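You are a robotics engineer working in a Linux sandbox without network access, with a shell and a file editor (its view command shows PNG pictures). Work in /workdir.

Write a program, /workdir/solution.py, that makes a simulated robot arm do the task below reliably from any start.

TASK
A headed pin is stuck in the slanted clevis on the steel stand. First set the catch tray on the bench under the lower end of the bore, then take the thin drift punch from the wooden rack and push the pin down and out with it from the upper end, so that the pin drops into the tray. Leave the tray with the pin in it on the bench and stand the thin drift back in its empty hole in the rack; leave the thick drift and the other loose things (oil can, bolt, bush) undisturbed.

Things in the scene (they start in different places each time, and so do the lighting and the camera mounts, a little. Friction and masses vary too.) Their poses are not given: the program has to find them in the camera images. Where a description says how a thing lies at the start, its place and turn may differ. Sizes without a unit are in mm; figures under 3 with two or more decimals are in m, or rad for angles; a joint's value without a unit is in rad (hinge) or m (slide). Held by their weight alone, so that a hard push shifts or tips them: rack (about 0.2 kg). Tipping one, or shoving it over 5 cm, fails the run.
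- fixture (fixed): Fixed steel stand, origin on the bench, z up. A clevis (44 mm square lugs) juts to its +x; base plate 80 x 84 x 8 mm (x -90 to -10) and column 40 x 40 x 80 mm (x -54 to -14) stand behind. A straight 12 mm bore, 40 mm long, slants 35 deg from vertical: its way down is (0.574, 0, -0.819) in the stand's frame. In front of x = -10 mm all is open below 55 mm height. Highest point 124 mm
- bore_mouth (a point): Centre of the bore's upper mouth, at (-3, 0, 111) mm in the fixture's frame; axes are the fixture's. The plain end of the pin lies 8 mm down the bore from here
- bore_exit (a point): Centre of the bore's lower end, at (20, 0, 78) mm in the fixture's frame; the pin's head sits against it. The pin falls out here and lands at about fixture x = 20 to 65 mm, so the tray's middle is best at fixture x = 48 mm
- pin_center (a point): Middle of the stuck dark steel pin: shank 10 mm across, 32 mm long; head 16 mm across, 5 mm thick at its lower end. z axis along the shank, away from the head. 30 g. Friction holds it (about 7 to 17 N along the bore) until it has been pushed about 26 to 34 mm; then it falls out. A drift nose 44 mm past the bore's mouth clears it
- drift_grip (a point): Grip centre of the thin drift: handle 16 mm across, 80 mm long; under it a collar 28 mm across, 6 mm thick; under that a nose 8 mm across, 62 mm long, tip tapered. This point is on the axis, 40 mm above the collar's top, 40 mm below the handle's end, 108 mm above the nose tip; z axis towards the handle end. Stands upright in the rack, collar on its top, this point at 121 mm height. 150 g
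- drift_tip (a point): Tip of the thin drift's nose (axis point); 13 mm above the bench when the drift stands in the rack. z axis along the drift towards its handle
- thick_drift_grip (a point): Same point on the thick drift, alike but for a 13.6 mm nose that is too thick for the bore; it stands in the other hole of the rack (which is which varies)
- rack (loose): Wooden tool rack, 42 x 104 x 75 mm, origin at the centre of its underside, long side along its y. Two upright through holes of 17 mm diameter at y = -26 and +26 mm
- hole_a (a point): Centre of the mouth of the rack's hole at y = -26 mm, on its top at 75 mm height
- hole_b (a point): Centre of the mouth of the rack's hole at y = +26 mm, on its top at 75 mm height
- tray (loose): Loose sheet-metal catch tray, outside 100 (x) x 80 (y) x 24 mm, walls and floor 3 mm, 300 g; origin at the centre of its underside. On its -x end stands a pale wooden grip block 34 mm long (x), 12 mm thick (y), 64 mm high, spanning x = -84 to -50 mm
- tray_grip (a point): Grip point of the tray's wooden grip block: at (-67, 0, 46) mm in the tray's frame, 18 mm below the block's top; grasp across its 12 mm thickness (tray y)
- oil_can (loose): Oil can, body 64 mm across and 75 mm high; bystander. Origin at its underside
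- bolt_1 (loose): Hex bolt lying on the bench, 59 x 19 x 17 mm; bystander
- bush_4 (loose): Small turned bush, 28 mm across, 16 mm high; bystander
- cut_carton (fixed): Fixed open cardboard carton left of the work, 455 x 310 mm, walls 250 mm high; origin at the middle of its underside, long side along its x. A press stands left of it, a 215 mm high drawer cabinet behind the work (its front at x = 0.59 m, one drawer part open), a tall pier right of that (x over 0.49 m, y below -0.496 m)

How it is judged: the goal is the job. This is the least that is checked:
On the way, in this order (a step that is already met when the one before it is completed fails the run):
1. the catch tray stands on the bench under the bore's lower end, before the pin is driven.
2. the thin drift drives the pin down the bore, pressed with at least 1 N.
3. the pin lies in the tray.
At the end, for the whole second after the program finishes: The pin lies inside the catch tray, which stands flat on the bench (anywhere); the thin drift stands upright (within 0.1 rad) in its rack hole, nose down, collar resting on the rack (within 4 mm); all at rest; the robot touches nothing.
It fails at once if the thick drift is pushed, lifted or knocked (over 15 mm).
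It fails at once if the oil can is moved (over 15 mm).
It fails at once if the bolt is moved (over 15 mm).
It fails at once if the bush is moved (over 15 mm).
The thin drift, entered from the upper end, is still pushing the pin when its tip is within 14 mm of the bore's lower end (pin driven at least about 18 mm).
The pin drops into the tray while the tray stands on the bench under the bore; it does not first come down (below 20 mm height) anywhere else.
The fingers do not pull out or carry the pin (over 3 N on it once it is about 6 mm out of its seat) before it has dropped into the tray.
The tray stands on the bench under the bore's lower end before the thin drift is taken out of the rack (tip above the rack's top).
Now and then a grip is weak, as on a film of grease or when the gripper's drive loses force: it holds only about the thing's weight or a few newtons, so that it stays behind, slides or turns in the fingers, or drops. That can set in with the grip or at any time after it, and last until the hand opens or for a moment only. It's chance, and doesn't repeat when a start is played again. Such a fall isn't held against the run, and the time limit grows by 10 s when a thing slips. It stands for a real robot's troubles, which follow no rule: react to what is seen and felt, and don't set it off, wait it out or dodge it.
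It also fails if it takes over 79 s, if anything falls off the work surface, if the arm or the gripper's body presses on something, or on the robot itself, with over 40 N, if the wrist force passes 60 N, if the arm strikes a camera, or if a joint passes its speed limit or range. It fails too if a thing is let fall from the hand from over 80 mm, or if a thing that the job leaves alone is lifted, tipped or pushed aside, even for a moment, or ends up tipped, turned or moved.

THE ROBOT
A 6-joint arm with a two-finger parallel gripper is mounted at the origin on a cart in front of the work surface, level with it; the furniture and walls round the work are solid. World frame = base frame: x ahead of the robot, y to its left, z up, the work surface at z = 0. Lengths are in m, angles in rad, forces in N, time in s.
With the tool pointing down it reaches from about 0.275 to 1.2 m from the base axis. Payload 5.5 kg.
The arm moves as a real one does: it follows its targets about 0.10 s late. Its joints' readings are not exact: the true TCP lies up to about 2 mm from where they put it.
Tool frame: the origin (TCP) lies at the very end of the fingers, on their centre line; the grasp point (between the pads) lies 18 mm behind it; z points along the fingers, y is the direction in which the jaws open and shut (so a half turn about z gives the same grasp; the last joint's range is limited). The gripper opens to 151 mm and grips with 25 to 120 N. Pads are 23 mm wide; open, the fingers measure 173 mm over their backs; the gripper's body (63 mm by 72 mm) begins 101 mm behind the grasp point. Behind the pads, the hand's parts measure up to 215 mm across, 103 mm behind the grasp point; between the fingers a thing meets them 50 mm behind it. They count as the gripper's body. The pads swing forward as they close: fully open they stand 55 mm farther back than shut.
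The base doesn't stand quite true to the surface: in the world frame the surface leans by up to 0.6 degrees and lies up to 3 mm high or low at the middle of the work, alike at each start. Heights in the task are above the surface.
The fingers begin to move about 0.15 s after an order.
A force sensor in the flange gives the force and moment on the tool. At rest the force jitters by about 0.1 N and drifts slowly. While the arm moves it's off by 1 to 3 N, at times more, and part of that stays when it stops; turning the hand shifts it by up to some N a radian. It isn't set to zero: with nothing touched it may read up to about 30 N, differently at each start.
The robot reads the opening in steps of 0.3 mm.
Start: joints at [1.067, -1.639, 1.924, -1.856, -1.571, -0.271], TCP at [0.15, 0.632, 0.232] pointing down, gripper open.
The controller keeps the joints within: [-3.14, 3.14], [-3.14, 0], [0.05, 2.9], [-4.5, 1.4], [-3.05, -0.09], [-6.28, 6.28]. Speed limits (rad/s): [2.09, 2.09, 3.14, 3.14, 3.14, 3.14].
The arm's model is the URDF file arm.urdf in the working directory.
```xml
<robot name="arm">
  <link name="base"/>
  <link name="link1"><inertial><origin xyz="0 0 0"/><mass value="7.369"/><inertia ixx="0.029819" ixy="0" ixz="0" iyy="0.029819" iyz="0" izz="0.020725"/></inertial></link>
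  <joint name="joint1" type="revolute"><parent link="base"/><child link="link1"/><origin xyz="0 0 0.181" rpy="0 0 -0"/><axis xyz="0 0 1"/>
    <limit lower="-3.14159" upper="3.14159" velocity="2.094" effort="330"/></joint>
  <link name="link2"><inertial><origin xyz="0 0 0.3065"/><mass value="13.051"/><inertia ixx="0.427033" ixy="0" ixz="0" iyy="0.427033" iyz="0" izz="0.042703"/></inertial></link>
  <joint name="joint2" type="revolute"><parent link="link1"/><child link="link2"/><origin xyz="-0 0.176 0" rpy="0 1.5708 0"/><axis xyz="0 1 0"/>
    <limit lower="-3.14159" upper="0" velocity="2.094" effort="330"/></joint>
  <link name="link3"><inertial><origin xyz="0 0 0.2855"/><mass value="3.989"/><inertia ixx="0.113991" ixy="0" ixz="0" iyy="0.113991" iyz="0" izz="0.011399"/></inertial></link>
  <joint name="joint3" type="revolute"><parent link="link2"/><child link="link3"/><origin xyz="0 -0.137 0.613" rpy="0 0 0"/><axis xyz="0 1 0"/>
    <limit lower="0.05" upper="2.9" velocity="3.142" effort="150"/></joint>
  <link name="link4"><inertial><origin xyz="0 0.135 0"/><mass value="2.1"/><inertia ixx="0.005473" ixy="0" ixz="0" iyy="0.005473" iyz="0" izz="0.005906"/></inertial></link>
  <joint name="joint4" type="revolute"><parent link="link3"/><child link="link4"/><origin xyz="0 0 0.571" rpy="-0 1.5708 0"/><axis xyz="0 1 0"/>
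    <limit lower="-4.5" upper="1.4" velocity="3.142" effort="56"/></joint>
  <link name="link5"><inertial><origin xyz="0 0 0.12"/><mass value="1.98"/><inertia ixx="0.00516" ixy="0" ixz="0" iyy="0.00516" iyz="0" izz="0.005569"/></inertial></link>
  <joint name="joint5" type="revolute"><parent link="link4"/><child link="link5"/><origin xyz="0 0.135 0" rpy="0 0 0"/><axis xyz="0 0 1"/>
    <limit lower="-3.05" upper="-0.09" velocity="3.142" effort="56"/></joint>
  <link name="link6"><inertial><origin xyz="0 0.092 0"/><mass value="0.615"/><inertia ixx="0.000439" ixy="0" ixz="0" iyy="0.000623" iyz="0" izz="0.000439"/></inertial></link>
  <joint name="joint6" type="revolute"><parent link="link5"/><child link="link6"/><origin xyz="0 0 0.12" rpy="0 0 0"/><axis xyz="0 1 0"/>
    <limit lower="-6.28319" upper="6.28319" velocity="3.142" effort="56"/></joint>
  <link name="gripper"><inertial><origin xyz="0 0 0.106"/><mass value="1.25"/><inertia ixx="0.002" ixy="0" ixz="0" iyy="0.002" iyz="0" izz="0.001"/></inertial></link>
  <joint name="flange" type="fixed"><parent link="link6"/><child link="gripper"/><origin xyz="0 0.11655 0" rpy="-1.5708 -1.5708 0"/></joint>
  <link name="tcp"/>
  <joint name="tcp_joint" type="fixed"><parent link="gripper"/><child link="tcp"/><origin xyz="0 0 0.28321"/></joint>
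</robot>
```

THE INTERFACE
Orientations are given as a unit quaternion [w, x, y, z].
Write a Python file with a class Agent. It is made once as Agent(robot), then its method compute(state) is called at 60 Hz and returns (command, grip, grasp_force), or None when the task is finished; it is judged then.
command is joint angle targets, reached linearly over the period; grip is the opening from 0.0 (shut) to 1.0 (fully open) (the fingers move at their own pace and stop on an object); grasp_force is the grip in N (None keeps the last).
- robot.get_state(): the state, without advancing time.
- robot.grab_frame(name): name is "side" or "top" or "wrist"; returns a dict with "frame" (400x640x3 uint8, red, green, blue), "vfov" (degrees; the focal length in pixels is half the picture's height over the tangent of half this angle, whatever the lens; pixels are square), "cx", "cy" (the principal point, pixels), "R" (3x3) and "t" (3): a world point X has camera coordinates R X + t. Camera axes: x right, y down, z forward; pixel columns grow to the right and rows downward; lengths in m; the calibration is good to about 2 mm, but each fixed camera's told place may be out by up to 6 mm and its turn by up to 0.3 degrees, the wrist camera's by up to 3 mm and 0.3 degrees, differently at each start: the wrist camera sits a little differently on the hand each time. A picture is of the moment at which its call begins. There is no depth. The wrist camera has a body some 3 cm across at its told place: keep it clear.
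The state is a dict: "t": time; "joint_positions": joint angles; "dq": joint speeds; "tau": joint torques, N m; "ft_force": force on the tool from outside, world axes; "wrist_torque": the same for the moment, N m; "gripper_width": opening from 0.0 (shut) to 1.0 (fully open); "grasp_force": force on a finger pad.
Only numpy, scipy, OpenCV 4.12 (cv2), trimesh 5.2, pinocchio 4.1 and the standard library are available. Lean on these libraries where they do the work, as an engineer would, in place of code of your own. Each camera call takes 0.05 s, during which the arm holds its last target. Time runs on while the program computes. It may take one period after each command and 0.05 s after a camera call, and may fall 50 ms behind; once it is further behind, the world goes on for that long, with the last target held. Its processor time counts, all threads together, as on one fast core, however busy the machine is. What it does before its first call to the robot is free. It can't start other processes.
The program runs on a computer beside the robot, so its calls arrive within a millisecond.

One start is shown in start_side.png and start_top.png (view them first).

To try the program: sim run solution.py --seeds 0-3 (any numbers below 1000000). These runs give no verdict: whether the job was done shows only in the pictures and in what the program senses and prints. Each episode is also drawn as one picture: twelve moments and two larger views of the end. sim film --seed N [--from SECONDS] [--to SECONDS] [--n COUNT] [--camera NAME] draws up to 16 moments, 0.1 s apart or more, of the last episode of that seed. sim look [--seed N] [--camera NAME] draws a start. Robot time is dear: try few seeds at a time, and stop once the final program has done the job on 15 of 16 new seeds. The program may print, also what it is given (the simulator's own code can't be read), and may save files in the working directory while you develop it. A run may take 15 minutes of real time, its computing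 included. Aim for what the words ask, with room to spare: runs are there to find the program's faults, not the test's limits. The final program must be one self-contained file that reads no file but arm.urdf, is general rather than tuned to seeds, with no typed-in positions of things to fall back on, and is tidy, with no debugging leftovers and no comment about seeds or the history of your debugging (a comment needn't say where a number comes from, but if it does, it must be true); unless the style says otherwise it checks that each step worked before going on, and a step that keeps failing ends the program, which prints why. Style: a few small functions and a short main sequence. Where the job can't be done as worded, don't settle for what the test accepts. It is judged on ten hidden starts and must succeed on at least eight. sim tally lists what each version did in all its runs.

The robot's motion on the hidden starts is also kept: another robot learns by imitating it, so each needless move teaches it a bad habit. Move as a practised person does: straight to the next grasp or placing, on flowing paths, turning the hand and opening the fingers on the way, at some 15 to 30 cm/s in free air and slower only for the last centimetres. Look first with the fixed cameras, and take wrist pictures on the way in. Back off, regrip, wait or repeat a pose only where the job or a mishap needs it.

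View /workdir/start_side.png

View /workdir/start_top.png

```bash
cd /workdir; ls -la; sim --help; nproc; python3 -V; cat arm.urdf | head -5
```

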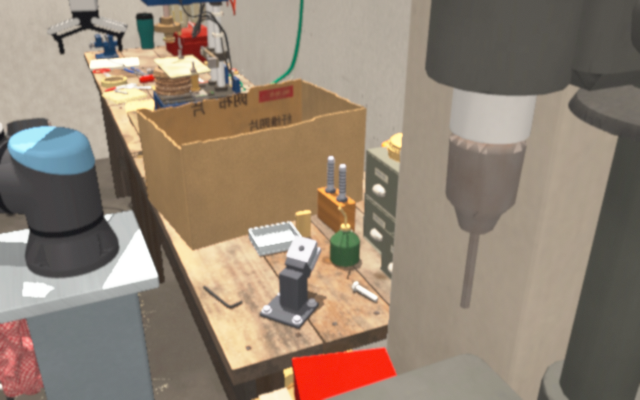

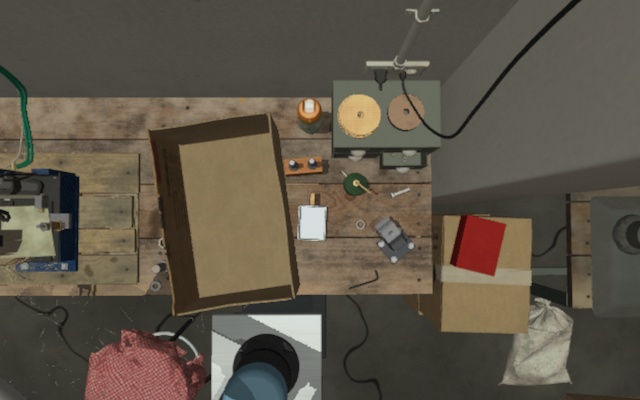

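```text
total 632
drwxr-xr-x  3 agent agent   4096 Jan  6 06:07 .
drwxr-xr-x 23 root  root    4096 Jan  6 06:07 ..
-rw-r--r--  1 agent agent   2863 Jan  1  1970 arm.urdf
drwxr-xr-x  2 agent agent   4096 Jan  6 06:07 pics
-rw-r--r--  1 agent agent 295460 Jan  1  1970 start_side.png
-rw-r--r--  1 agent agent 328035 Jan  1  1970 start_top.png
usage: sim [-h] {run,look,film,tally} ...

positional arguments:
  {run,look,film,tally}

options:
  -h, --help            show this help message and exit
4
Python 3.13.15
<robot name="arm">
  <link name="base"/>
  <link name="link1"><inertial><origin xyz="0 0 0"/><mass value="7.369"/><inertia ixx="0.029819" ixy="0" ixz="0" iyy="0.029819" iyz="0" izz="0.020725"/></inertial></link>
  <joint name="joint1" type="revolute"><parent link="base"/><child link="link1"/><origin xyz="0 0 0.181" rpy="0 0 -0"/><axis xyz="0 0 1"/>
    <limit lower="-3.14159" upper="3.14159" velocity="2.094" effort="330"/></joint>
```

```bash
cd /workdir; for c in run look film tally; do sim $c --help; done; ls pics; sim look --seed 1; sim look --seed 1 --camera wrist; ls pics
```

```text
usage: sim run [-h] [--seeds SEEDS] [--film] program

positional arguments:
  program

options:
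  -h, --help     show this help message and exit
  --seeds SEEDS
  --film
usage: sim look [-h] [--seed SEED] [--camera CAMERA]

options:
  -h, --help       show this help message and exit
  --seed SEED
  --camera CAMERA
usage: sim film [-h] [--seed SEED] [--from START] [--to STOP] [--n N]
                [--camera CAMERA]

options:
  -h, --help       show this help message and exit
  --seed SEED
  --from START
  --to STOP
  --n N
  --camera CAMERA
usage: sim tally [-h] [program]

positional arguments:
  program

options:
  -h, --help  show this help message and exit
picture: /workdir/pics/look_1.png
picture: /workdir/pics/look_2.png
look_1.png
look_2.png
```

View /workdir/pics/look_1.png

View /workdir/pics/look_2.png

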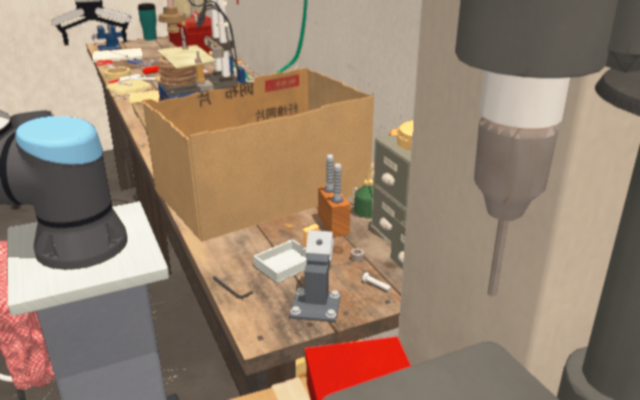

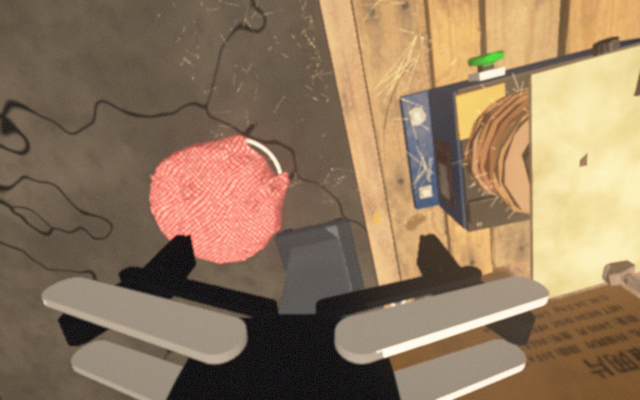

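```bash
cd /workdir; mkdir -p dev data; cat > dev/grab.py <<'E'
import pickle,time,os,glob
class Agent:
    def __init__(s,robot): s.r=robot
    def compute(s,st):
        d={n:s.r.grab_frame(n) for n in("side","top","wrist")}; d['st']=st
        k=len(glob.glob('/workdir/data/start_*.pkl'))
        pickle.dump(d,open('/workdir/data/start_%d_%d.pkl'%(time.time()*1000,os.getpid()),'wb'))
        print(os.getpid(),int(time.time()*1000))
        return None
E
time sim run dev/grab.py --seeds 0-15; ls data pics
```

```text
seed 0: ran (1.45 s)
  peaks (forces smoothed over 0.04 s; joint_speed as a share of its limit): {'wrist_N': 0.03, 'joint_speed': 0.0}
  printed:
    953 1799215720236
seed 1: ran (1.45 s)
  peaks (forces smoothed over 0.04 s; joint_speed as a share of its limit): {'wrist_N': 0.03, 'joint_speed': 0.0}
  printed:
    955 1799215718255
seed 2: ran (1.45 s)
  peaks (forces smoothed over 0.04 s; joint_speed as a share of its limit): {'wrist_N': 0.03, 'joint_speed': 0.0}
  printed:
    957 1799215719884
seed 3: ran (1.45 s)
  peaks (forces smoothed over 0.04 s; joint_speed as a share of its limit): {'wrist_N': 0.03, 'joint_speed': 0.0}
  printed:
    958 1799215719965
seed 4: ran (1.45 s)
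  peaks (forces smoothed over 0.04 s; joint_speed as a share of its limit): {'wrist_N': 0.03, 'joint_speed': 0.0}
  printed:
    986 1799215729364
seed 5: ran (1.45 s)
  peaks (forces smoothed over 0.04 s; joint_speed as a share of its limit): {'wrist_N': 0.03, 'joint_speed': 0.0}
  printed:
    989 1799215732696
seed 6: ran (1.45 s)
  peaks (forces smoothed over 0.04 s; joint_speed as a share of its limit): {'wrist_N': 0.03, 'joint_speed': 0.0}
  printed:
    992 1799215731836
seed 7: ran (1.45 s)
  peaks (forces smoothed over 0.04 s; joint_speed as a share of its limit): {'wrist_N': 0.03, 'joint_speed': 0.0}
  printed:
    995 1799215732888
seed 8: ran (1.45 s)
  peaks (forces smoothed over 0.04 s; joint_speed as a share of its limit): {'wrist_N': 0.03, 'joint_speed': 0.0}
  printed:
    1018 1799215738188
seed 9: ran (1.45 s)
  peaks (forces smoothed over 0.04 s; joint_speed as a share of its limit): {'wrist_N': 0.03, 'joint_speed': 0.0}
  printed:
    1021 1799215741089
seed 10: ran (1.45 s)
  peaks (forces smoothed over 0.04 s; joint_speed as a share of its limit): {'wrist_N': 0.03, 'joint_speed': 0.0}
  printed:
    1024 1799215742386
seed 11: ran (1.45 s)
  peaks (forces smoothed over 0.04 s; joint_speed as a share of its limit): {'wrist_N': 0.03, 'joint_speed': 0.0}
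  printed:
    1027 1799215742346
seed 12: ran (1.45 s)
  peaks (forces smoothed over 0.04 s; joint_speed as a share of its limit): {'wrist_N': 0.03, 'joint_speed': 0.0}
  printed:
    1050 1799215746516
seed 13: ran (1.45 s)
  peaks (forces smoothed over 0.04 s; joint_speed as a share of its limit): {'wrist_N': 0.03, 'joint_speed': 0.0}
  printed:
    1053 1799215749665
seed 14: ran (1.45 s)
  peaks (forces smoothed over 0.04 s; joint_speed as a share of its limit): {'wrist_N': 0.03, 'joint_speed': 0.0}
  printed:
    1061 1799215750538
seed 15: ran (1.45 s)
  peaks (forces smoothed over 0.04 s; joint_speed as a share of its limit): {'wrist_N': 0.03, 'joint_speed': 0.0}
  printed:
    1064 1799215750924
16 run
data:
start_1799215718217_955.pkl
start_1799215719797_957.pkl
start_1799215719909_958.pkl
start_1799215720227_953.pkl
start_1799215729333_986.pkl
start_1799215731831_992.pkl
start_1799215732693_989.pkl
start_1799215732886_995.pkl
start_1799215738164_1018.pkl
start_1799215741085_1021.pkl
start_1799215742342_1027.pkl
start_1799215742383_1024.pkl
start_1799215746514_1050.pkl
start_1799215749663_1053.pkl
start_1799215750536_1061.pkl
start_1799215750921_1064.pkl

pics:
look_1.png
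look_2.png

real	0m48.394s
user	0m0.022s
sys	0m0.015s
```

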